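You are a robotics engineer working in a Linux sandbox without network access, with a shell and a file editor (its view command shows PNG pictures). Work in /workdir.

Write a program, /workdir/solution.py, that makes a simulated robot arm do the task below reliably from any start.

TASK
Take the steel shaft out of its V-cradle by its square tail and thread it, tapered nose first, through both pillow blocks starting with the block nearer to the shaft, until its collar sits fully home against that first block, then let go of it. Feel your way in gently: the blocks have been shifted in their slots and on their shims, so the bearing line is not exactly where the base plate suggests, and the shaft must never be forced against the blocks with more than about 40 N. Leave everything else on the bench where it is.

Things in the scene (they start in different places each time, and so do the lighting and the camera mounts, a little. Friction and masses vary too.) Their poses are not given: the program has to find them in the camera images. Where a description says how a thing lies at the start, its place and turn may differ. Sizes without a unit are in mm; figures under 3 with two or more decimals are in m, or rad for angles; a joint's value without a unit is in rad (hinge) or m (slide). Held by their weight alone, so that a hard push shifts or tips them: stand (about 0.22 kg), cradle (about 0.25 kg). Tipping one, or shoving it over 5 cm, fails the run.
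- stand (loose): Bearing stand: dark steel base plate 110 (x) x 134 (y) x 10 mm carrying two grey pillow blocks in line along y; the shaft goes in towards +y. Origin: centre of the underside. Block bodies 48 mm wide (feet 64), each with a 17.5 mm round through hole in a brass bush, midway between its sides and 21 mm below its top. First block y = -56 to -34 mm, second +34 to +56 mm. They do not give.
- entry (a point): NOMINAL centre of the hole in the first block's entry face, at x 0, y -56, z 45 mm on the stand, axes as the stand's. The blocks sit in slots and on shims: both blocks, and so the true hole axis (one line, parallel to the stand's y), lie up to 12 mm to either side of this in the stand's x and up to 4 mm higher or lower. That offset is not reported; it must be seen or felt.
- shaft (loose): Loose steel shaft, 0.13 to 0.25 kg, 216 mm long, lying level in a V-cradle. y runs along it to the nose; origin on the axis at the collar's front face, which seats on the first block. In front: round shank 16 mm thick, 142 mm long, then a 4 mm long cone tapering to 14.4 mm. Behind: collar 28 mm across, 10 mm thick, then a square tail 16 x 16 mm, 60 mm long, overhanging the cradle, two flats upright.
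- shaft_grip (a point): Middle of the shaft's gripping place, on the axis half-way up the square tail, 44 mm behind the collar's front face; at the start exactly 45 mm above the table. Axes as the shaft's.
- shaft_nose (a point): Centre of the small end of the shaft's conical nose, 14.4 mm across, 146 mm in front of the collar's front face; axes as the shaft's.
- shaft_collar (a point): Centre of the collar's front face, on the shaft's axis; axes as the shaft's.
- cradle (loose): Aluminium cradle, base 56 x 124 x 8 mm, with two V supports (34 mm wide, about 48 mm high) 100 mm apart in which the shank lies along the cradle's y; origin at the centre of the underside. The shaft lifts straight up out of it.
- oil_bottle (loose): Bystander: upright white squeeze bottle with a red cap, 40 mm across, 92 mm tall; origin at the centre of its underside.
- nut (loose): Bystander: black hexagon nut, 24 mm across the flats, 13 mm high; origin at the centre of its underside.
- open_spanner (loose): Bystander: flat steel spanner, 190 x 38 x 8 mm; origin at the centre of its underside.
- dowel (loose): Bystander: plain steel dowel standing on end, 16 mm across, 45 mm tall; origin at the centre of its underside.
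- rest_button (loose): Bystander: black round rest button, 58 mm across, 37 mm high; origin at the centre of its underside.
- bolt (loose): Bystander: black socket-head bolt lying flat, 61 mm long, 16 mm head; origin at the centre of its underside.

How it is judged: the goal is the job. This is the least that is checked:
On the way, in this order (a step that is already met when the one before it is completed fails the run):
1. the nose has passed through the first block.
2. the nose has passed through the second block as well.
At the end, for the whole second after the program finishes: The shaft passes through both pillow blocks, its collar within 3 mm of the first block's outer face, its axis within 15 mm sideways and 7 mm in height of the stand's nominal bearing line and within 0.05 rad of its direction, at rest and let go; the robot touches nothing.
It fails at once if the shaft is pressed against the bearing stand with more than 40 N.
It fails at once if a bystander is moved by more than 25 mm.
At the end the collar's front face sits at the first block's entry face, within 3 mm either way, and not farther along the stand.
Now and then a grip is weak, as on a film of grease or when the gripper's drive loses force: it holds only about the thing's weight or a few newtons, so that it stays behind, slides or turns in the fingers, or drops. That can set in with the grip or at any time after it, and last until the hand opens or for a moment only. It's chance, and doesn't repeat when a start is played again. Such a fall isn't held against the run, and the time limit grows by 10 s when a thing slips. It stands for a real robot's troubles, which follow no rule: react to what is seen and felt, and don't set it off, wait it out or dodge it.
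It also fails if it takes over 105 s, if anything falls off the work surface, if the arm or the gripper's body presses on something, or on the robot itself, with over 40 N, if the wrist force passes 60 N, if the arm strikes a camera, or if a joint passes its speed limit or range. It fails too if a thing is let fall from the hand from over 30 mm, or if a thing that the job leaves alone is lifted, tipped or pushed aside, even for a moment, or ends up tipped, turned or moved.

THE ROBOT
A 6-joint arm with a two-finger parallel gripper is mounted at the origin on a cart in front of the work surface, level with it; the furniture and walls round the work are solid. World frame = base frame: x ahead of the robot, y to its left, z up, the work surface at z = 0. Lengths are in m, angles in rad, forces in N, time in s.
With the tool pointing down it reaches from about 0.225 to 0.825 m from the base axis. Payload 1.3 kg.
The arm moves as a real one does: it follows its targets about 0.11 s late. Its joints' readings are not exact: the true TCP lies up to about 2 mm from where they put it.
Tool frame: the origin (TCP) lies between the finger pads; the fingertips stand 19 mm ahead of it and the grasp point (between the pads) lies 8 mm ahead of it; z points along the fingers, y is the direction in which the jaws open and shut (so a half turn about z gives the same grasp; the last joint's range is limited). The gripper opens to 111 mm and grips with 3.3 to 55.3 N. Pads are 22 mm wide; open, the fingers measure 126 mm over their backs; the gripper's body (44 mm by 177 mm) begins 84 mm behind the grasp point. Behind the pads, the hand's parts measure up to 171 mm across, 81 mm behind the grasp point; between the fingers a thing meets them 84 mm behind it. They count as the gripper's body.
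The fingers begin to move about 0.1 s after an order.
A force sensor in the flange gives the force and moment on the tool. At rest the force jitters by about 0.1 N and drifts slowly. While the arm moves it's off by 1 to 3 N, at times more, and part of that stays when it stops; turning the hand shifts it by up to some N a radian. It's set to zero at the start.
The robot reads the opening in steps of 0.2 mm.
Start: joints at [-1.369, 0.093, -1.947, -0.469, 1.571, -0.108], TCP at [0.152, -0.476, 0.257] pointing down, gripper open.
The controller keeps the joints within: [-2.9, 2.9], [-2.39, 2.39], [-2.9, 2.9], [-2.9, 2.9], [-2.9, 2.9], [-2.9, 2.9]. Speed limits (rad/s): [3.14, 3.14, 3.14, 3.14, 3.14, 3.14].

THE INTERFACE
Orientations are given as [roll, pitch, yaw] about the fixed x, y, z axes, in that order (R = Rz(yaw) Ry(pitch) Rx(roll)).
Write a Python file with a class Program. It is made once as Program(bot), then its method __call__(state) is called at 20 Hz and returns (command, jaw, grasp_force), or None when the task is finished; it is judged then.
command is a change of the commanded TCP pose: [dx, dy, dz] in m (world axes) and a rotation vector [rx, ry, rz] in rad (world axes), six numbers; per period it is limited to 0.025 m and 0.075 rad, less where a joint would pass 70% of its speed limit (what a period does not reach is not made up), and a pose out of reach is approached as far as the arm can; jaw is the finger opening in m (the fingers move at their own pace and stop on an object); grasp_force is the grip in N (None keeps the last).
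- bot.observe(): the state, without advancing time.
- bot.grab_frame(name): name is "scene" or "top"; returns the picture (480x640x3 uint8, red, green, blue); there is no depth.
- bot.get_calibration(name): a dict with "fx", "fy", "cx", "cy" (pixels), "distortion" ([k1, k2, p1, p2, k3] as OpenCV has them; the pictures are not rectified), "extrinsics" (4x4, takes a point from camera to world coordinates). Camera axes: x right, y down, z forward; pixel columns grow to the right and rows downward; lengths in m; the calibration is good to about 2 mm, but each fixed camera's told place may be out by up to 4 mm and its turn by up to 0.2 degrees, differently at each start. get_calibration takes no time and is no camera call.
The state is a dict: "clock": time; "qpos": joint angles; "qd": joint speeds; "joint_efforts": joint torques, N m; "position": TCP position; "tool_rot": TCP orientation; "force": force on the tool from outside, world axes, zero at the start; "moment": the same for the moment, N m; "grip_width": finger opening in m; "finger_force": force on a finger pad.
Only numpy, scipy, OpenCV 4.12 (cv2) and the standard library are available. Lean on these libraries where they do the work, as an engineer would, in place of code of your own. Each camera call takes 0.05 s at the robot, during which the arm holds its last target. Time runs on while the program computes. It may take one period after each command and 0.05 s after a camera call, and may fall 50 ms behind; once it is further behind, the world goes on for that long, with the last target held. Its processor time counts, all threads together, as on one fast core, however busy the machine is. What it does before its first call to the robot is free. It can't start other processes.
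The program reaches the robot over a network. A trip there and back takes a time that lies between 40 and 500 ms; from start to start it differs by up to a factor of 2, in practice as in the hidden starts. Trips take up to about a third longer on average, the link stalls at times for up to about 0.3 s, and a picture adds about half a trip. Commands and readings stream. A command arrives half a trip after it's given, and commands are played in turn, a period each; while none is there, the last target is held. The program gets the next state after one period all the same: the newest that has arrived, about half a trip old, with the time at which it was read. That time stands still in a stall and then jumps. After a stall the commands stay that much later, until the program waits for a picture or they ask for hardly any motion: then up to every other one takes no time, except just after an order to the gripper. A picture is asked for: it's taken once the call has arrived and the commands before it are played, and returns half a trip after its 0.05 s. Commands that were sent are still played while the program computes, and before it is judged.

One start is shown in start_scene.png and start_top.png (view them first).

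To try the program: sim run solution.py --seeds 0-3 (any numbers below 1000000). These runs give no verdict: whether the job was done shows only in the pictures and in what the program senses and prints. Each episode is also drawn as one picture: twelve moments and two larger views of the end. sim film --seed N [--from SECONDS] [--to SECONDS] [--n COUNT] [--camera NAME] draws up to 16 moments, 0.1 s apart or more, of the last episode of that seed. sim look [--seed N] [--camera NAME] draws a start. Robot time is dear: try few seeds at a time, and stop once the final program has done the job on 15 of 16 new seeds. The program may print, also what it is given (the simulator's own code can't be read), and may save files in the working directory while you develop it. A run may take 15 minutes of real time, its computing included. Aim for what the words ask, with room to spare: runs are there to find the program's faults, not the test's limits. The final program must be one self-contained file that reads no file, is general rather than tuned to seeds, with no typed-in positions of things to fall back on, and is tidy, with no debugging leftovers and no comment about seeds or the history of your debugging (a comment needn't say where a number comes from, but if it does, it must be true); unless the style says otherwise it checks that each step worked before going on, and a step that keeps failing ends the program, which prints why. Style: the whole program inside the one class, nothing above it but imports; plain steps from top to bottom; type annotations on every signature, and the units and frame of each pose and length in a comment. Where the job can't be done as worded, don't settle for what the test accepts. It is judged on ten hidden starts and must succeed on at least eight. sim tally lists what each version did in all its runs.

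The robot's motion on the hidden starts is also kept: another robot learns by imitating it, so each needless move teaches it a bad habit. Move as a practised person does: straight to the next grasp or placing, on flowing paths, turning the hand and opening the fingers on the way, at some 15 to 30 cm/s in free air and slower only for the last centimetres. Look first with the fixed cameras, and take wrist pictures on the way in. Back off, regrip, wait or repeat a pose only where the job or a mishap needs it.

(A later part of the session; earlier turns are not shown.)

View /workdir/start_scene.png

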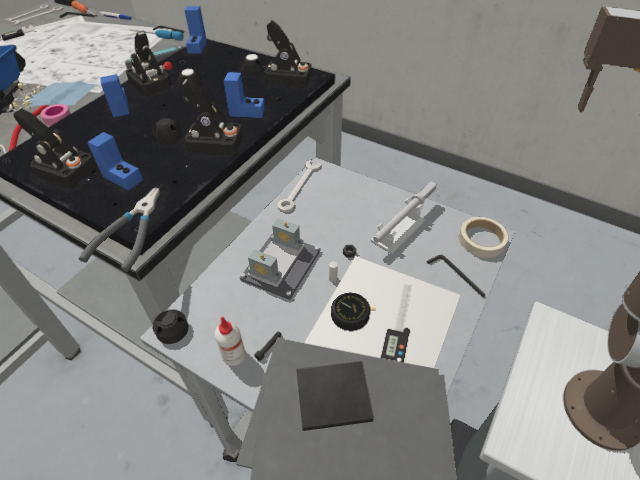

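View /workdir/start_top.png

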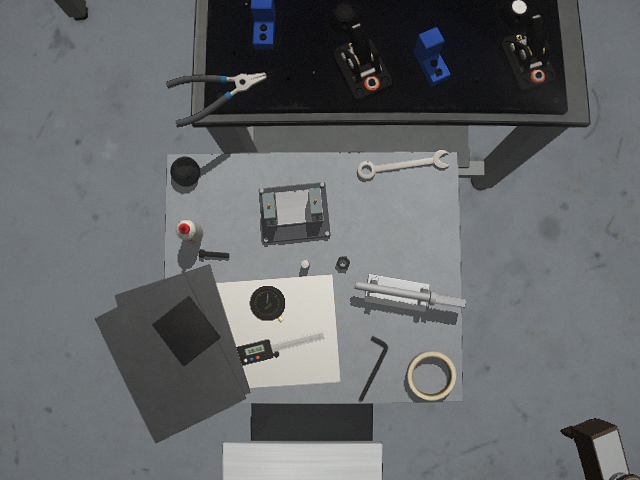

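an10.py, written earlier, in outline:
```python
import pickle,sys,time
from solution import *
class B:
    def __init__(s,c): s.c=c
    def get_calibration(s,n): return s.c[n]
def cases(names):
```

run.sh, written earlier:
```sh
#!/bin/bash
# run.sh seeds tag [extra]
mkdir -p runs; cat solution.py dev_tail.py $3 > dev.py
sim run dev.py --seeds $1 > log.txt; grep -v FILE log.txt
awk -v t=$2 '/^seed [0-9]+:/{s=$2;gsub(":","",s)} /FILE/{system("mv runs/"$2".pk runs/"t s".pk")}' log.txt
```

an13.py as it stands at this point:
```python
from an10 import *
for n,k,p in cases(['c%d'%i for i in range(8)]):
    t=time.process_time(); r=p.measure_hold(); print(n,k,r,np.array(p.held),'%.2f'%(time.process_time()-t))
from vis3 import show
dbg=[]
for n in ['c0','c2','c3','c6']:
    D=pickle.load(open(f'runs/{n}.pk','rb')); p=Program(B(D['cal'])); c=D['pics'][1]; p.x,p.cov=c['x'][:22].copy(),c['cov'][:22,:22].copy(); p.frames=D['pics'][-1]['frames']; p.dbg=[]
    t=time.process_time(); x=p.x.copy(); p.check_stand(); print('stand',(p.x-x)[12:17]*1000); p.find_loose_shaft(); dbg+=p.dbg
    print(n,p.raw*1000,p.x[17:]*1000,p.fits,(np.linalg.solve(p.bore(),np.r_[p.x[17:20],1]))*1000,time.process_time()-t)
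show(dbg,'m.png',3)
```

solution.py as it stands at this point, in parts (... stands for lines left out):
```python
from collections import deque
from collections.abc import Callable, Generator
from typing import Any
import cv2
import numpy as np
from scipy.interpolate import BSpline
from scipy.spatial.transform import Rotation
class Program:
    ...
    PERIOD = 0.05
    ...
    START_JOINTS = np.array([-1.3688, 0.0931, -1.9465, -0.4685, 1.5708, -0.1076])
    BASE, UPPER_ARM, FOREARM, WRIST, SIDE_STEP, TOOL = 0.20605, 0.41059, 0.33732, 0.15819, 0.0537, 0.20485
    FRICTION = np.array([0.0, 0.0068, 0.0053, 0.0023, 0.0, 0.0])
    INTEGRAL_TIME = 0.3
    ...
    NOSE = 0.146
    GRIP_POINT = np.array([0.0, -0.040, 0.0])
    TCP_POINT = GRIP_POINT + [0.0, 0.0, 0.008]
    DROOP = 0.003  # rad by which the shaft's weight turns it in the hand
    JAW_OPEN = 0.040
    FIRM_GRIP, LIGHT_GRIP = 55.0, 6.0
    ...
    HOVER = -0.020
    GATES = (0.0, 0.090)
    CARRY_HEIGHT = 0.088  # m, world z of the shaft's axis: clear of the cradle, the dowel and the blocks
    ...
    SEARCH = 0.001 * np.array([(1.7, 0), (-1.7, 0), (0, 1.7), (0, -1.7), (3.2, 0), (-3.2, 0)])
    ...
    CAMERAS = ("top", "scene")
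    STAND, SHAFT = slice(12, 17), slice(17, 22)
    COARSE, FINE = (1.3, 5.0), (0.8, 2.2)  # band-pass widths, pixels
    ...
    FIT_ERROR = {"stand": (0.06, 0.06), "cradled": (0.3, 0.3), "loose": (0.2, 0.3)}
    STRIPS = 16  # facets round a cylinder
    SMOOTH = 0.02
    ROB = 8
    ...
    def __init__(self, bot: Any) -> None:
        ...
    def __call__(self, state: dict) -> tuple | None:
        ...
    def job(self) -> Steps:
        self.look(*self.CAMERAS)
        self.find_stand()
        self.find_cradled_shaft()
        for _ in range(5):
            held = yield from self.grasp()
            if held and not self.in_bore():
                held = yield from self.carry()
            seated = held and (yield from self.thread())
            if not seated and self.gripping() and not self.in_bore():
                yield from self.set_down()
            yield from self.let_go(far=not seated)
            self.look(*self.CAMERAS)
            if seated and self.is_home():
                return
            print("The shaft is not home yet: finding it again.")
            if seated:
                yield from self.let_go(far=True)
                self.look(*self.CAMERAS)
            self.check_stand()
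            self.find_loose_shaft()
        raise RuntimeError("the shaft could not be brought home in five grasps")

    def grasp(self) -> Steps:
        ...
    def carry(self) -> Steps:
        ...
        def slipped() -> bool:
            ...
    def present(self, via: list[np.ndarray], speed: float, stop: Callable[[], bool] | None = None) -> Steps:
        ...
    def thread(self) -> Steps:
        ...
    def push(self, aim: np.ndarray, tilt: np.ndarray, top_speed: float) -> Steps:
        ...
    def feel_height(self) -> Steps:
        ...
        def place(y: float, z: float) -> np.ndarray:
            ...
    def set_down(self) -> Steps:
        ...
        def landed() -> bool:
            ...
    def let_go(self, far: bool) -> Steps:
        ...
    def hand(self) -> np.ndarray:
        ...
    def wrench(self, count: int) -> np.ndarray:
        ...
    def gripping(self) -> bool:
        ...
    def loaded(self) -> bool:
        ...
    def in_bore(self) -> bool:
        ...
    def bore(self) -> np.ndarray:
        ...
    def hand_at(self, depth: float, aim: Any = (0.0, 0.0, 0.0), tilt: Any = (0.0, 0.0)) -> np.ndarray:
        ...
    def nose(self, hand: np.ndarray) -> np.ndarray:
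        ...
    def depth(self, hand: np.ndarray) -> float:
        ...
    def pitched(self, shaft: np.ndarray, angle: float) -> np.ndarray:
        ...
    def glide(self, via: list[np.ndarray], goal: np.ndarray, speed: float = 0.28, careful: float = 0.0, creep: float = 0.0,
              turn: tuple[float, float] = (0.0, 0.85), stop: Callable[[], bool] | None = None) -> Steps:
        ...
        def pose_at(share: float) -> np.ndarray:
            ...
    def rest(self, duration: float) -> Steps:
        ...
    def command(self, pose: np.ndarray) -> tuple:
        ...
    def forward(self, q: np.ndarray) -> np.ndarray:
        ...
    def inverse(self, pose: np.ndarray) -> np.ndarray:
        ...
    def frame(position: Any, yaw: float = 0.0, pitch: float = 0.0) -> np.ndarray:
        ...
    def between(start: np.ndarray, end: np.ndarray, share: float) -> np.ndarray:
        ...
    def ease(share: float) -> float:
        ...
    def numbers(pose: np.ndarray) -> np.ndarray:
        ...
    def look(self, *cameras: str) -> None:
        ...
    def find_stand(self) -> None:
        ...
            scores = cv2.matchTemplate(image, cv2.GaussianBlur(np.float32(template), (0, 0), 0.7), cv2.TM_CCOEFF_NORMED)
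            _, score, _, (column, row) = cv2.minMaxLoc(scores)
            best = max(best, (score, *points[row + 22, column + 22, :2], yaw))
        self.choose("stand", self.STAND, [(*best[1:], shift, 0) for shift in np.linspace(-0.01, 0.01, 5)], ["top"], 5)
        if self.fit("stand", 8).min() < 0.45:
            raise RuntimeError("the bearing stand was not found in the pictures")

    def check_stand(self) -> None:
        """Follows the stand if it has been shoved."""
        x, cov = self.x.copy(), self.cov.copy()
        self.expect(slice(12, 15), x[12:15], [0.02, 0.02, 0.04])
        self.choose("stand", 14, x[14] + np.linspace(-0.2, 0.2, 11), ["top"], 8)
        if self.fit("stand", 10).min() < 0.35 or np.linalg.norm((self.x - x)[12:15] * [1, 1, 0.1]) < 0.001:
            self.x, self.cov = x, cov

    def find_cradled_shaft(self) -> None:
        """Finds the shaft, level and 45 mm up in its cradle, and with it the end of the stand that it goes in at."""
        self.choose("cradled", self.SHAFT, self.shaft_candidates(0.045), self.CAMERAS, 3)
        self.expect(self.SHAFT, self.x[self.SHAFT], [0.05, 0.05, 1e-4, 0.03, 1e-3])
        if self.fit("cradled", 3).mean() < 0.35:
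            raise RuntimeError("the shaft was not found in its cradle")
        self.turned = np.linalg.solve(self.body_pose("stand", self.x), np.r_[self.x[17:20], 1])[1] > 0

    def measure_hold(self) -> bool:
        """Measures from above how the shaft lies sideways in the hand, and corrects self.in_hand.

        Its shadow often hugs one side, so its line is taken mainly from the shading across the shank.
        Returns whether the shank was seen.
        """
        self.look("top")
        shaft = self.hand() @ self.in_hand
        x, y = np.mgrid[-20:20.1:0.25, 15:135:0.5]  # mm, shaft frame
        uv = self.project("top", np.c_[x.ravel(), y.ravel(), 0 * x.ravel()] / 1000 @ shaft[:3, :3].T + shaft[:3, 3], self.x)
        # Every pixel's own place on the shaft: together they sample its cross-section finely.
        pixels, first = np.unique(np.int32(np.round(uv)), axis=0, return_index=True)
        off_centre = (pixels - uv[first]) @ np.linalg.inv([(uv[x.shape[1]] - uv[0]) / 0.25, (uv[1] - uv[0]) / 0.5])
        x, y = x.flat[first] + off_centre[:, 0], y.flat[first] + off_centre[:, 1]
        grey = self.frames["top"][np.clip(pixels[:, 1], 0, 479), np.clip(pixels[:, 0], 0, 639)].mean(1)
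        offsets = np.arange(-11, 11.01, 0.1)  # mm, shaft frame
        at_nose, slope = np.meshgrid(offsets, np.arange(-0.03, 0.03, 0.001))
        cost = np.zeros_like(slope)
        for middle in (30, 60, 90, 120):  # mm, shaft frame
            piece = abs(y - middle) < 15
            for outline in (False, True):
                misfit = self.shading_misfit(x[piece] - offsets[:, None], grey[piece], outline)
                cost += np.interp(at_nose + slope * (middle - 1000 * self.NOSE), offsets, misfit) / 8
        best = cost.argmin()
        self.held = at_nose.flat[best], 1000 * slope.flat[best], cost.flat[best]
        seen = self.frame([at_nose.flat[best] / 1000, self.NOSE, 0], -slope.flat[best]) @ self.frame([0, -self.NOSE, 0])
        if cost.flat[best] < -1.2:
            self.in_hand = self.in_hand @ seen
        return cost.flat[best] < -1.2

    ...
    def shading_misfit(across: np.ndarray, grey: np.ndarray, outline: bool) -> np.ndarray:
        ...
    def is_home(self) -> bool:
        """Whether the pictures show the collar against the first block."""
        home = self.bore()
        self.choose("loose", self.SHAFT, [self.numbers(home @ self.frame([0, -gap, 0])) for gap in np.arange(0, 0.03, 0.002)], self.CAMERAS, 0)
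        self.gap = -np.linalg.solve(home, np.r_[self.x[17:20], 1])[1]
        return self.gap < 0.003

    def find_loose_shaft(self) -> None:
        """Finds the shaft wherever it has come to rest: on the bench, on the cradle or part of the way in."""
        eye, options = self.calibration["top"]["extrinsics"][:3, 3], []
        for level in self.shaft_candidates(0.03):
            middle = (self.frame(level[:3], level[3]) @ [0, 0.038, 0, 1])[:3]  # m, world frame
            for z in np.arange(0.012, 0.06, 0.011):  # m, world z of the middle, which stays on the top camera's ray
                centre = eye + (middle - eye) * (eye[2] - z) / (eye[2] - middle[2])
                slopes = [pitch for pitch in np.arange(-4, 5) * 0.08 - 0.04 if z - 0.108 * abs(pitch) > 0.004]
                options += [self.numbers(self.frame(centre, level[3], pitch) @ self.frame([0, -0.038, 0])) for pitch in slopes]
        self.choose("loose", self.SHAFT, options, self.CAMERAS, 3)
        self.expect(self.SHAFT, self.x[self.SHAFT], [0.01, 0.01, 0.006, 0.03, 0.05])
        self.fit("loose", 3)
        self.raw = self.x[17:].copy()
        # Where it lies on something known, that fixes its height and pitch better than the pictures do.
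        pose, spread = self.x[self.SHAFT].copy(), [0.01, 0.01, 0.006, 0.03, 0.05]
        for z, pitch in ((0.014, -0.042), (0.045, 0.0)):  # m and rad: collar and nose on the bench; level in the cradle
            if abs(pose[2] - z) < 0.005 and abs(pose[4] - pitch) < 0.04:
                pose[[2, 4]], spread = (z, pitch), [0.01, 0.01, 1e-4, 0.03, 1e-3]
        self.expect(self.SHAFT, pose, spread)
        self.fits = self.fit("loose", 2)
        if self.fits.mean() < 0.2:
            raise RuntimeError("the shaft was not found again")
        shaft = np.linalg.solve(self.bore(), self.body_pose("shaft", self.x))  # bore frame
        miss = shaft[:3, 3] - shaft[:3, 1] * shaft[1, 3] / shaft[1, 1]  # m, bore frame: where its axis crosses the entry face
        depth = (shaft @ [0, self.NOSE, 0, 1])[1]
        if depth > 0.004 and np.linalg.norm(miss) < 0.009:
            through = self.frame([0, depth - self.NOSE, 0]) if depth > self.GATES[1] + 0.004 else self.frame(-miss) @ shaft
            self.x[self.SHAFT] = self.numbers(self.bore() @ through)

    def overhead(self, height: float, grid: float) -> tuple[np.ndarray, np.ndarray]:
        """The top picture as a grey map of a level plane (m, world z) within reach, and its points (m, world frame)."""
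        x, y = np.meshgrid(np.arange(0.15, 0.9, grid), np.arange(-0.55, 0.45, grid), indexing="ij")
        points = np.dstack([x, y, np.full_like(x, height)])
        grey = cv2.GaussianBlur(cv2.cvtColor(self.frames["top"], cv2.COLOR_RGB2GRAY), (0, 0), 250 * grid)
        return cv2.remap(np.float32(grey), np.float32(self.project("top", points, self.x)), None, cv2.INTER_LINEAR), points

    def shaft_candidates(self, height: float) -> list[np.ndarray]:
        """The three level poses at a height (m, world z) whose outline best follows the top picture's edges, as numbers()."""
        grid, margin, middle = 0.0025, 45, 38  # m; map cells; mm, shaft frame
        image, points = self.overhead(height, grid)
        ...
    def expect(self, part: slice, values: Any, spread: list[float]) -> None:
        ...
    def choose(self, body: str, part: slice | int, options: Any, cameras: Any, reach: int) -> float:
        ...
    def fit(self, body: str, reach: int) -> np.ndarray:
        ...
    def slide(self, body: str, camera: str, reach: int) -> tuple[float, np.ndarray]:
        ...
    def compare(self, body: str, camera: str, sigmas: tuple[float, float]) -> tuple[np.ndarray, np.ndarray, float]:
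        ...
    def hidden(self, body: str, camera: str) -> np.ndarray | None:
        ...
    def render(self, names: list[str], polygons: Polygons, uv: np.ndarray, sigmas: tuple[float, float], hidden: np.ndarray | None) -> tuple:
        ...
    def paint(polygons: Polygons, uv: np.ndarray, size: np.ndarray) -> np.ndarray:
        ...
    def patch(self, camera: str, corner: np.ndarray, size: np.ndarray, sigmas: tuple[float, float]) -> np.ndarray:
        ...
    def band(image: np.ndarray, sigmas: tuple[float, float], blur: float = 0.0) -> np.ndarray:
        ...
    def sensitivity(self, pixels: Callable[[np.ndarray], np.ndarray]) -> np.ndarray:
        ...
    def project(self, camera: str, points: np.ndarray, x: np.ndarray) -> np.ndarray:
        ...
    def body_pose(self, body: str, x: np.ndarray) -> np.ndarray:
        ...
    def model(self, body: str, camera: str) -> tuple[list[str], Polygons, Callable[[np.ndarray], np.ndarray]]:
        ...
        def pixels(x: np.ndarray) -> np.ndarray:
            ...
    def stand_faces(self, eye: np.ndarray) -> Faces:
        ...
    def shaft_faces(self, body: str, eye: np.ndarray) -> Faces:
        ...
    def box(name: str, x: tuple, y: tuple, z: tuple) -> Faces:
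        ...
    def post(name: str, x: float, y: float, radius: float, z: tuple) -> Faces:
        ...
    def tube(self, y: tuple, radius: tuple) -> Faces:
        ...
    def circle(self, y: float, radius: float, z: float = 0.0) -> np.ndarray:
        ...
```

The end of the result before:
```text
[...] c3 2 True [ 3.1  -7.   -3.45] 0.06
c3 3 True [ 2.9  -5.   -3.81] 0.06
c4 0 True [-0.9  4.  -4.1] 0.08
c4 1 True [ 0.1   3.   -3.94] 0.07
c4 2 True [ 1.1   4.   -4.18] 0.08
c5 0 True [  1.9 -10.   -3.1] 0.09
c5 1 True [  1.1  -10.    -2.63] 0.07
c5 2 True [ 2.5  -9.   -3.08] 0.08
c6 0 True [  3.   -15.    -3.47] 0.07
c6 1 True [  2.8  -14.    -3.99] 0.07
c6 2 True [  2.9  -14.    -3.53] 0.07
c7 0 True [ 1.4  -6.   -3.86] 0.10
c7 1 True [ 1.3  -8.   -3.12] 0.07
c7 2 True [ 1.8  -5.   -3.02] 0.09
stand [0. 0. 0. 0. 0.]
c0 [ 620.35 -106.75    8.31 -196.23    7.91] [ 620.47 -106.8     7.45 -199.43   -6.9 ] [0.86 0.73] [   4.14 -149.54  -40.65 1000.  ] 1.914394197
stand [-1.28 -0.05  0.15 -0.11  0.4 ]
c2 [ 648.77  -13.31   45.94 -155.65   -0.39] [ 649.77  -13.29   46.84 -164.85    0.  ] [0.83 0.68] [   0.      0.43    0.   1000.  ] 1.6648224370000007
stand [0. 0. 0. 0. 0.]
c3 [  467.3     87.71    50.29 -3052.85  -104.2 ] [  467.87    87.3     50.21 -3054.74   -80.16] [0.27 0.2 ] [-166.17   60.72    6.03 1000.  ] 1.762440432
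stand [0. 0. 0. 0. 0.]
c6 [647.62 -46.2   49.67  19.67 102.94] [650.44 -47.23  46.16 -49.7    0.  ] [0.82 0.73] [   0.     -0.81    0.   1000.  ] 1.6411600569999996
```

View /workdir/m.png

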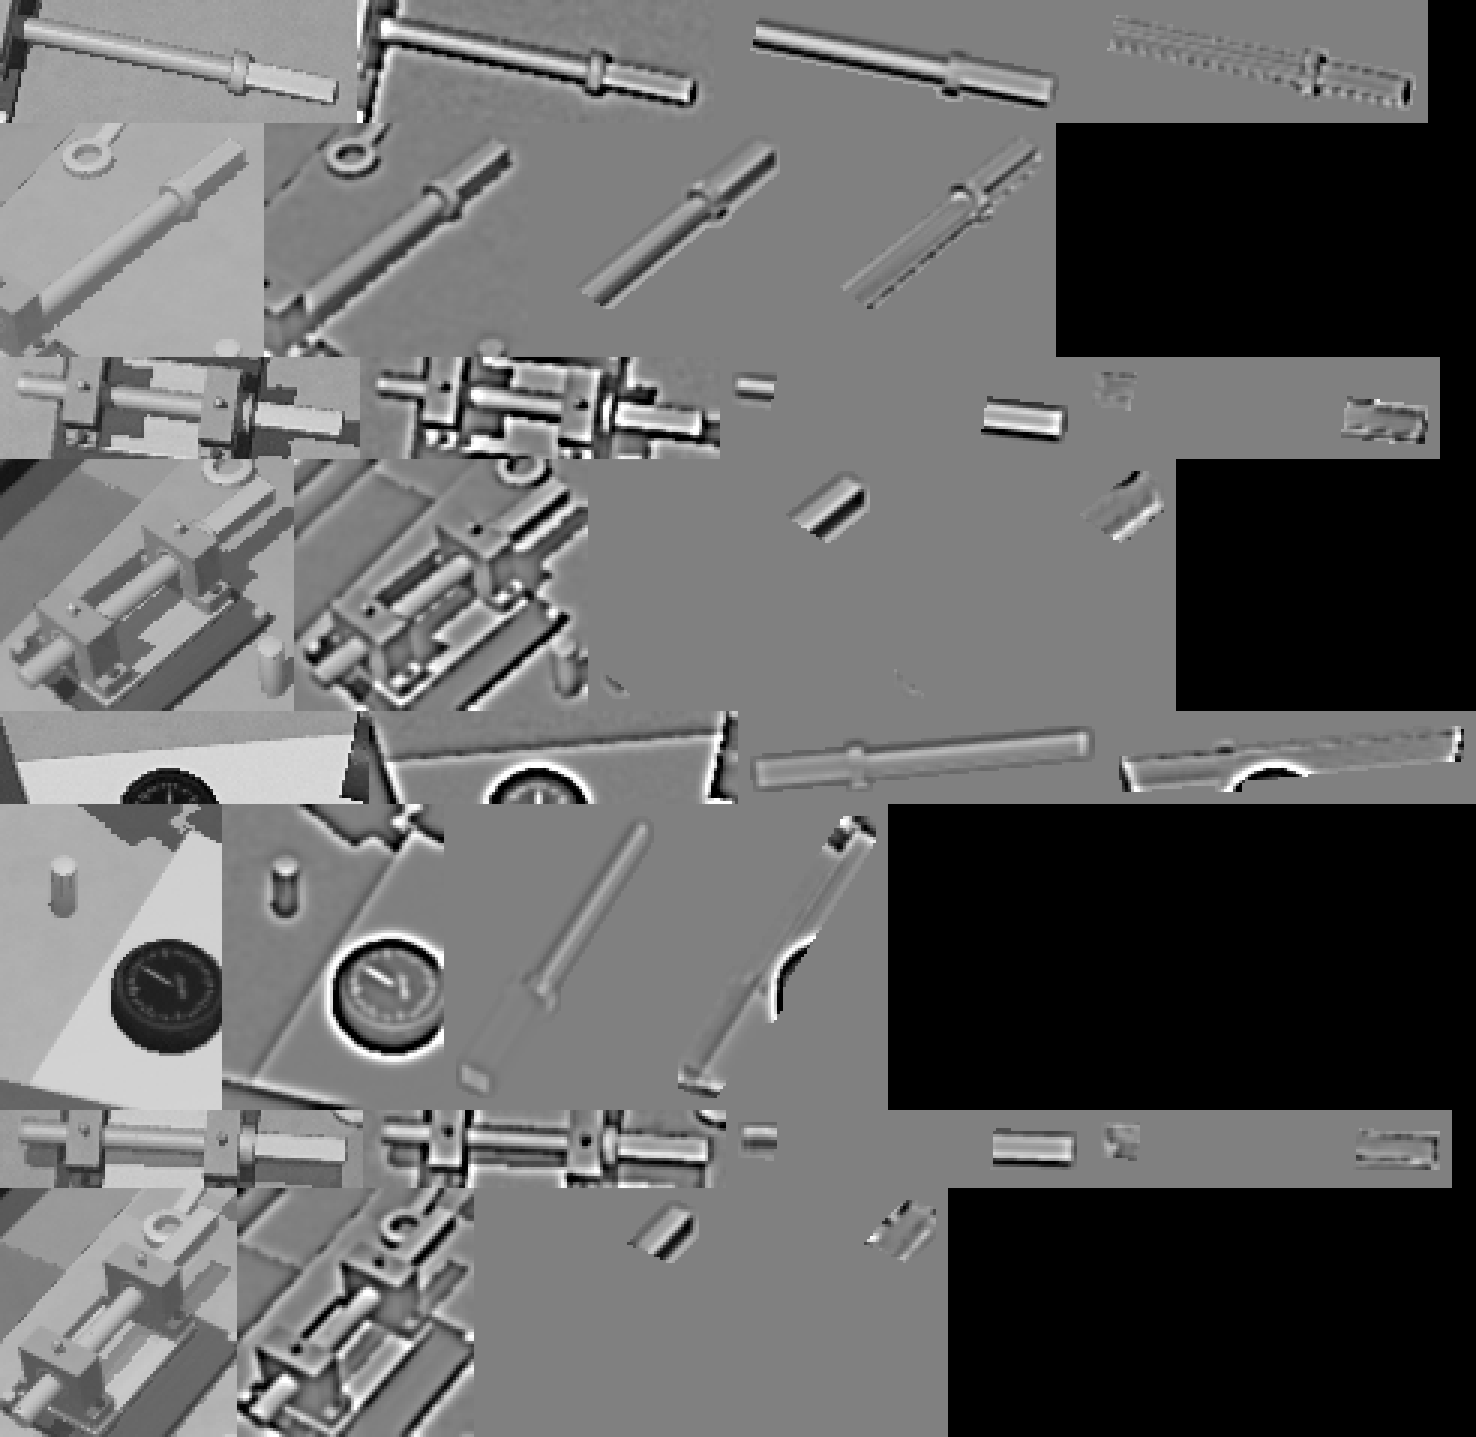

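```bash
cd /workdir; export OMP_NUM_THREADS=1 OPENBLAS_NUM_THREADS=1; cat > an14.py <<'E'
from an10 import *
def nip(p,cam):
    # brass centroid of the nipples against the model's, mm across the bore
    o=[]; T=p.bore()
    for y in(.011,.101):
        uv=p.project(cam,(T@[0,y,.021+.005,1])[:3],p.x); ex=p.project(cam,(T@[.001,y,.026,1])[:3],p.x)-uv
        a=np.round(uv).astype(int); w=p.frames[cam][a[1]-3:a[1]+4,a[0]-3:a[0]+4].astype(float); c=(w[...,0]-w[...,2])/(w[...,0]+w[...,2]); c=np.clip(c-np.median(c)-.03,0,1)
        g=np.mgrid[-3:4,-3:4]; m=np.array([(c*g[1]).sum(),(c*g[0]).sum()])/c.sum()+a-uv; o.append(m@ex/(ex@ex))
    return np.array(o)
if __name__=='__main__':
  for n in sys.argv[1:]:
    D=pickle.load(open(f'runs/{n}.pk','rb')); p=Program(B(D['cal'])); c=D['pics'][1]; x0,c0=c['x'][:22].copy(),c['cov'][:22,:22].copy()
    out=[]
    for pic in (D['pics'][0],D['pics'][1],D['pics'][-1]):
        p.x,p.cov=x0.copy(),c0.copy(); p.frames=pic['frames']; H,g,_=p.compare('stand','top',p.FINE); i=[12,13,14,15]
        d=np.linalg.solve(H[np.ix_(i,i)],g[i]); B0=p.bore(); nn=nip(p,'top'); p.x[i]+=d; e=np.linalg.solve(B0,p.bore())
        out.append('entry %.2f yaw %.1f nip %s'%(e[0,3]*1000,e[1,0]*1000,nn))
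    print(n,' | '.join(out))
E
python3 an14.py c{0..7}
```

```text
c0 entry 0.02 yaw 0.8 nip [-0.27 -0.28] | entry -0.21 yaw 0.3 nip [-0.51 -0.62] | entry -0.18 yaw 0.5 nip [-0.45 -0.53]
c1 entry -0.07 yaw 0.2 nip [-0.12  0.05] | entry -0.07 yaw -0.1 nip [-0.09  0.16] | entry -0.04 yaw -1.2 nip [0.09 0.28]
c2 entry 0.05 yaw 0.9 nip [-0.28 -0.32] | entry -0.30 yaw 1.0 nip [-0.62 -0.79] | entry -0.83 yaw 0.1 nip [-2.26 -2.43]
c3 entry -0.00 yaw 0.3 nip [-0.3  -0.48] | entry -0.01 yaw 0.3 nip [-0.31 -0.47] | entry 0.34 yaw 0.6 nip [0.01 0.19]
c4 entry -0.06 yaw -0.4 nip [-0.16 -0.06] | entry -0.06 yaw -0.5 nip [-0.17 -0.06] | entry -0.29 yaw -0.3 nip [-0.52 -0.33]
c5 entry -0.03 yaw -0.8 nip [-0.65 -0.48] | entry -0.05 yaw -0.7 nip [-0.62 -0.48] | entry 0.17 yaw -0.2 nip [-0.46 -0.15]
c6 entry 0.01 yaw 0.5 nip [-0.2  -0.34] | entry 0.04 yaw 0.4 nip [-0.21 -0.21] | entry 0.08 yaw 0.8 nip [-0.16 -0.03]
c7 entry 0.02 yaw 0.9 nip [-0.29 -0.33] | entry 0.18 yaw 0.8 nip [0.07 0.09] | entry 0.32 yaw 0.7 nip [0.44 0.37]
```

```bash
cd /workdir; export OMP_NUM_THREADS=1 OPENBLAS_NUM_THREADS=1; cat > an15.py <<'E'
from an10 import *
def shift(a,b,c,r):
    x,y=np.round(c).astype(int); A=cv2.GaussianBlur(a.astype(np.float32).mean(2),(0,0),1)[y-r:y+r,x-r:x+r]; Bm=cv2.GaussianBlur(b.astype(np.float32).mean(2),(0,0),1)[y-r:y+r,x-r:x+r]
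    W=np.eye(2,3,dtype=np.float32)
    try: cc,W=cv2.findTransformECC(A,Bm,W,cv2.MOTION_TRANSLATION,(3,50,1e-5),None,1)
    except: return np.zeros(2)*np.nan
    return -W[::-1,2]*1.95
for n in sys.argv[1:]:
    D=pickle.load(open(f'runs/{n}.pk','rb')); p=Program(B(D['cal'])); p.x=D['pics'][1]['x'][:22]; f0=D['pics'][0]['frames']['top']
    pts=[p.project('top',np.array(P),p.x) for P in ((p.bore()@[0,.09,0,1])[:3],(.42,.09,0),(.87,-.06,.11))]
    for c in D['pics'][1:]:
        print(n,'%.1f'%c['state']['clock'],*[shift(f0,c['frames']['top'],q,28) for q in pts])
E
python3 an15.py c0 c2 c3 c4 c7
```

```text
c0 6.5 [-0.21  0.03] [-0. -0.] [0.03 0.03]
c0 15.7 [-0.21  0.05] [0.01 0.  ] [0.03 0.  ]
c2 7.4 [-0.53  0.16] [0. 0.] [0.01 0.  ]
c2 9.2 [-0.55  0.09] [0.01 0.01] [ 0.   -0.02]
c2 11.3 [-0.7   0.15] [ 0. -0.] [0.01 0.  ]
c2 31.8 [-1.87  0.47] [-0.01  0.01] [0.04 0.01]
c3 7.5 [-0.01 -0.02] [-0.01  0.01] [-0.02 -0.01]
c3 9.3 [-0.03 -0.03] [-0.02  0.01] [-0.02  0.  ]
c3 11.3 [-0.04 -0.04] [-0.02  0.  ] [-0.   -0.01]
c3 22.1 [-0.04 -0.  ] [-0.02 -0.01] [-0.   -0.03]
c3 50.1 [0.47 0.21] [-0.02  0.01] [-0.03  0.  ]
c4 7.7 [-0.03  0.02] [ 0.06 -0.02] [ 0.05 -0.02]
c4 9.6 [-0.03  0.02] [ 0.06 -0.03] [0.05 0.03]
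c4 11.8 [-0.05  0.04] [ 0.06 -0.02] [0.06 0.  ]
c4 30.7 [-0.43  0.24] [ 0.05 -0.02] [ 0.04 -0.02]
c7 7.8 [ 0.31 -0.12] [-0.01  0.  ] [-0.03 -0.01]
c7 9.8 [ 0.37 -0.06] [ 0.   -0.01] [ 0.04 -0.01]
c7 12.2 [ 0.45 -0.09] [ 0.   -0.01] [ 0.01 -0.01]
c7 31.8 [ 0.55 -0.04] [ 0.   -0.02] [ 0.03 -0.06]
```

```bash
cd /workdir; export OMP_NUM_THREADS=1 OPENBLAS_NUM_THREADS=1; cat > ed.py <<'E'
class Ed:
    def __init__(s,f='solution.py'): s.f=f; s.s=open(f).read()
    def rep(s,a,b):
        assert s.s.count(a)==1,(s.s.count(a),a)
        s.s=s.s.replace(a,b)
    def cut(s,a,b,new):
        i=s.s.index(a); j=s.s.index(b,i); s.s=s.s[:i]+new+s.s[j:]
    def save(s): open(s.f,'w').write(s.s)
E
python3 - <<'E'
from ed import Ed
e=Ed()
e.cut("    def check_stand(","    def find_cradled_shaft",'''    def follow_stand(self, shoved: bool) -> None:
        """Updates the stand's place and turn from the top picture: it is light, and creeps or may have been shoved."""
        place, before = slice(12, 15), self.x.copy()
        if shoved:
            self.choose("stand", 14, before[14] + np.linspace(-0.2, 0.2, 11), ["top"], 12)
            rows = self.sensitivity(self.model("stand", "top")[2]).mean(1)[12:14]
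            self.x[12:14] += np.linalg.solve(rows.T, self.slide("stand", "top", 12)[1])
        for sigmas in [self.COARSE] * (1 + shoved) + [self.FINE] * 2:
            information, pull, fit = self.compare("stand", "top", sigmas)
            self.x[place] += np.linalg.solve(information[place, place], pull[place])
        if fit < 0.35:
            self.x = before

''')
e.rep("self.check_stand()","self.follow_stand(shoved=True)")
e.rep('''        self.look("top")
''','''        self.look("top")
        self.follow_stand(shoved=False)
''')
e.rep('''            if seated and self.is_home():
''','''            self.follow_stand(shoved=not seated)
            if seated and self.is_home():
''')
e.rep('''            self.follow_stand(shoved=True)
''','')
e.cut("    def find_loose_shaft","    def overhead",'''    def find_loose_shaft(self) -> None:
        """Finds the shaft wherever it has come to rest: on the bench, on the cradle or part of the way in."""
        eye, options = self.calibration["top"]["extrinsics"][:3, 3], []
        # The ways it may lie, as the collar's height (m, world z) and pitch: on the bench, level in the cradle, propped up.
        bench, cradle = (0.014, -0.042), (0.045, 0.0)
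        propped = [(z, (nose - z) / self.NOSE) for z in (0.022, 0.034, 0.046, 0.058) for nose in np.arange(0.008, 0.07, 0.015)]
        for level in self.shaft_candidates(0.03):
            collar = level[:3]  # m, world frame; it stays on the top camera's ray
            options += [np.r_[eye + (collar - eye) * (eye[2] - z) / (eye[2] - collar[2]), level[3], pitch]
                        for z, pitch in [bench, cradle] + propped if z - 0.07 * pitch > 0.005]
        # In the first block alone its tail sags by the bore's play.
        for depth in np.arange(0.012, self.NOSE + 0.004, 0.007):
            for sag in (0.0,) if depth > self.GATES[1] + 0.004 else (0.06, 0.15):
                options.append(self.numbers(self.bore() @ self.frame([0, 0.011, 0], 0, sag) @ self.frame([0, depth - 0.011 - self.NOSE, 0])))
        self.choose("loose", self.SHAFT, options, self.CAMERAS, 3)
        self.expect(self.SHAFT, self.x[self.SHAFT], [0.01, 0.01, 0.004, 0.03, 0.03])
        self.fit("loose", 3)
        self.raw = self.x[17:].copy()
        # Where it lies on something known, that fixes its height and pitch better than the pictures do.
        pose = self.x[self.SHAFT].copy()
        for (z, pitch), low, high in ((bench, 0.0, 0.020), (cradle, 0.040, 0.050)):
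            if low < pose[2] < high and abs(pose[4] - pitch) < 0.06:
                pose[[2, 4]] = z, pitch
        self.expect(self.SHAFT, pose, [0.01, 0.01, 1e-4, 0.03, 1e-3])
        self.fits = self.fit("loose", 2)
        if self.fits.mean() < 0.3:
            raise RuntimeError("the shaft was not found again")
        shaft = np.linalg.solve(self.bore(), self.body_pose("shaft", self.x))  # bore frame
        miss = shaft[:3, 3] - shaft[:3, 1] * shaft[1, 3] / shaft[1, 1]  # m, bore frame: where its axis crosses the entry face
        depth = (shaft @ [0, self.NOSE, 0, 1])[1]
        if depth > 0.004 and np.linalg.norm(miss) < 0.009:
            through = self.frame([0, depth - self.NOSE, 0]) if depth > self.GATES[1] + 0.004 else self.frame(-miss) @ shaft
            self.x[self.SHAFT] = self.numbers(self.bore() @ through)

''')
e.save()
E
sed -i 's/p.check_stand()/p.follow_stand(True)/' an13.py; python3 an13.py | tail -10
cat > dev_cal.py <<'E'
def sweep(s):
    axes=s.bore()[:3,:3]; o=[]
    for ax in (0,2):
        rec=[]; sg=1; v=0; a=np.zeros(3); hits=[]
        for i in range(200):
            w=(s.wrench(3)-s.free); f=-(w[3:]@axes[:,1])/.21 if ax==0 else (w[3:]@axes[:,0])/.17
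            n=s.nose(s.hand())[ax]
            if sg*f<-.35 and sg*(n-(hits[-1] if hits else -sg))>.0005:
                hits.append(n+f/800); sg=-sg
                if len(hits)==2: break
            a[ax]+=sg*.002*.05; yield s.command(s.hand_at(s.d0,s.aim0+a))
        c=np.mean(hits); o+=[c*1000,(hits[0]-hits[1])*1000]
        s.aim0[ax]=c; yield from s.glide([],s.hand_at(s.d0,s.aim0),speed=.005); yield from s.rest(.3)
    print('   SWEEP x,width,z,width',np.array(o))
def _job(s):
    s.look(*s.CAMERAS); s.find_stand(); s.find_cradled_shaft(); print(s.x[12:]*1000)
    yield from s.grasp(); yield from s.carry()
    s.aim0=np.zeros(3); s.GATES=(0.0,0.090); d=s.depth
    s.NOSE0=s.NOSE
    g=s.push(s.aim0,np.zeros(2),.01)
    for c in g:
        yield c
        if d(s.target)>.011: break
    s.d0=d(s.target)
    if s.d0>.01:
        yield from s.rest(.3); yield from sweep(s)
    else: print('MISS')
Program.job=_job
E
./run.sh 8-15 c dev_cal.py | grep -v drawn
```

```text
c7 1 True [ 1.3  -8.   -3.12] 0.16
c7 2 True [ 1.8  -5.   -3.02] 0.17
stand [-0.22  0.09  0.78  0.    0.  ]
c0 [ 620.05 -105.25   12.16 -192.42   44.88] [ 620.08 -105.52   12.15 -193.44   44.85] [0.86 0.68] [   3.59 -148.29  -36.06 1000.  ] 1.961130238
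stand [-1.94  0.34  0.58  0.    0.  ]
c2 [ 648.05  -12.87   45.58 -151.9     5.96] [ 649.22  -13.04   46.43 -164.41    0.  ] [0.83 0.7 ] [   0.      0.43    0.   1000.  ] 1.6130837509999996
stand [0.44 0.02 0.91 0.   0.  ]
c3 [635.52  32.04  43.69  37.34  -8.21] [636.51  32.89  44.18  34.52   0.  ] [0.89 0.63] [  -0.      0.61    0.   1000.  ] 1.64031782
stand [ 0.11 -0.11  0.83  0.    0.  ]
c6 [650.22 -46.3   45.09 -37.73   5.39] [650.74 -46.61  46.2  -48.98   0.  ] [0.88 0.73] [  -0.     -0.02    0.   1000.  ] 1.5500299880000004
seed 8: ran (21.22 s, 0.79 s of it while the program computed)
  peaks (forces smoothed over 0.04 s; joint_speed as a share of its limit): {'wrist_N': 4.16, 'joint_speed': 0.42}
  printed:
    [ 656.98   67.82  113.71    8.95   -1.09  405.64 -249.38   45.   -271.6    -0.02]
    4.5 grasp -> True
       held [ 2.4  -4.   -3.39] True
    8.6 present -> True
    8.6 carry -> True
       SWEEP x,width,z,width [-0.06  0.86  0.46  0.9 ]
seed 9: ran (22.78 s, 0.75 s of it while the program computed)
  peaks (forces smoothed over 0.04 s; joint_speed as a share of its limit): {'wrist_N': 2.98, 'joint_speed': 0.43}
  printed:
    [ 629.26   43.98  108.74    5.42    3.22  414.56 -232.63   45.   -308.49    0.  ]
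    4.6 grasp -> True
       held [ 2.3  -8.   -2.36] True
    8.6 present -> True
    8.6 carry -> True
       SWEEP x,width,z,width [1.14 0.59 0.28 0.97]
seed 10: ran (20.93 s, 0.82 s of it while the program computed)
  peaks (forces smoothed over 0.04 s; joint_speed as a share of its limit): {'wrist_N': 2.9, 'joint_speed': 0.29}
  printed:
    [ 618.84   71.72 -141.78    0.     -2.02  461.89 -280.99   45.    -29.21   -0.01]
    4.5 grasp -> True
       held [ 1.7  -2.   -2.97] True
    8.3 present -> True
    8.3 carry -> True
       SWEEP x,width,z,width [ 0.61  0.44 -0.87  1.34]
seed 11: ran (13.41 s, 0.78 s of it while the program computed)
  peaks (forces smoothed over 0.04 s; joint_speed as a share of its limit): {'wrist_N': 5.96, 'joint_speed': 0.36}
  printed:
    [ 647.08   83.71 -191.44   -7.62    2.73  411.05 -306.99   45.   -137.16   -0.03]
    4.5 grasp -> True
       held [ 2.4   8.   -2.85] True
    8.6 present -> True
    8.6 carry -> True
    11.9 push -> -0.44
    MISS
seed 12: ran (21.17 s, 0.8 s of it while the program computed)
  peaks (forces smoothed over 0.04 s; joint_speed as a share of its limit): {'wrist_N': 4.03, 'joint_speed': 0.39}
  printed:
    [ 606.58  103.85 -130.72   -3.98   -2.01  474.68 -218.78   45.    246.21   -0.03]
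    4.6 grasp -> True
       held [ 2.3   0.   -4.22] True
    8.2 present -> True
    8.2 carry -> True
       SWEEP x,width,z,width [ 1.01  0.6  -0.45  1.31]
seed 13: ran (8.72 s, 0.58 s of it while the program computed)
  peaks (forces smoothed over 0.04 s; joint_speed as a share of its limit): {'wrist_N': 3.24, 'joint_speed': 0.31}
  printed:
    [ 647.22  116.26  -97.77  -10.19    3.65  451.96 -302.25   45.    101.49   -0.02]
    4.5 grasp -> True
    6.8 present -> False
    6.8 carry -> False
    7.1 push -> -49.91
    MISS
seed 14: ran (21.95 s, 0.97 s of it while the program computed)
  peaks (forces smoothed over 0.04 s; joint_speed as a share of its limit): {'wrist_N': 3.43, 'joint_speed': 0.47}
  printed:
    [ 616.14   -5.43  145.74    3.12    1.23  428.88 -288.54   45.   -463.96    0.05]
    4.6 grasp -> True
       held [ -0.   -14.    -2.11] True
    8.9 present -> True
    8.9 carry -> True
       SWEEP x,width,z,width [-0.64  0.7  -0.28  1.41]
seed 15: ran (20.0 s, 0.81 s of it while the program computed)
  peaks (forces smoothed over 0.04 s; joint_speed as a share of its limit): {'wrist_N': 2.64, 'joint_speed': 0.35}
  printed:
    [ 600.5    50.67 -184.89    1.3    -2.26  473.32 -293.76   45.    371.89   -0.02]
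    4.7 grasp -> True
    8.2 present -> False
    8.2 carry -> False
       SWEEP x,width,z,width [-0.46  0.22 -1.07  1.27]
8 run
```

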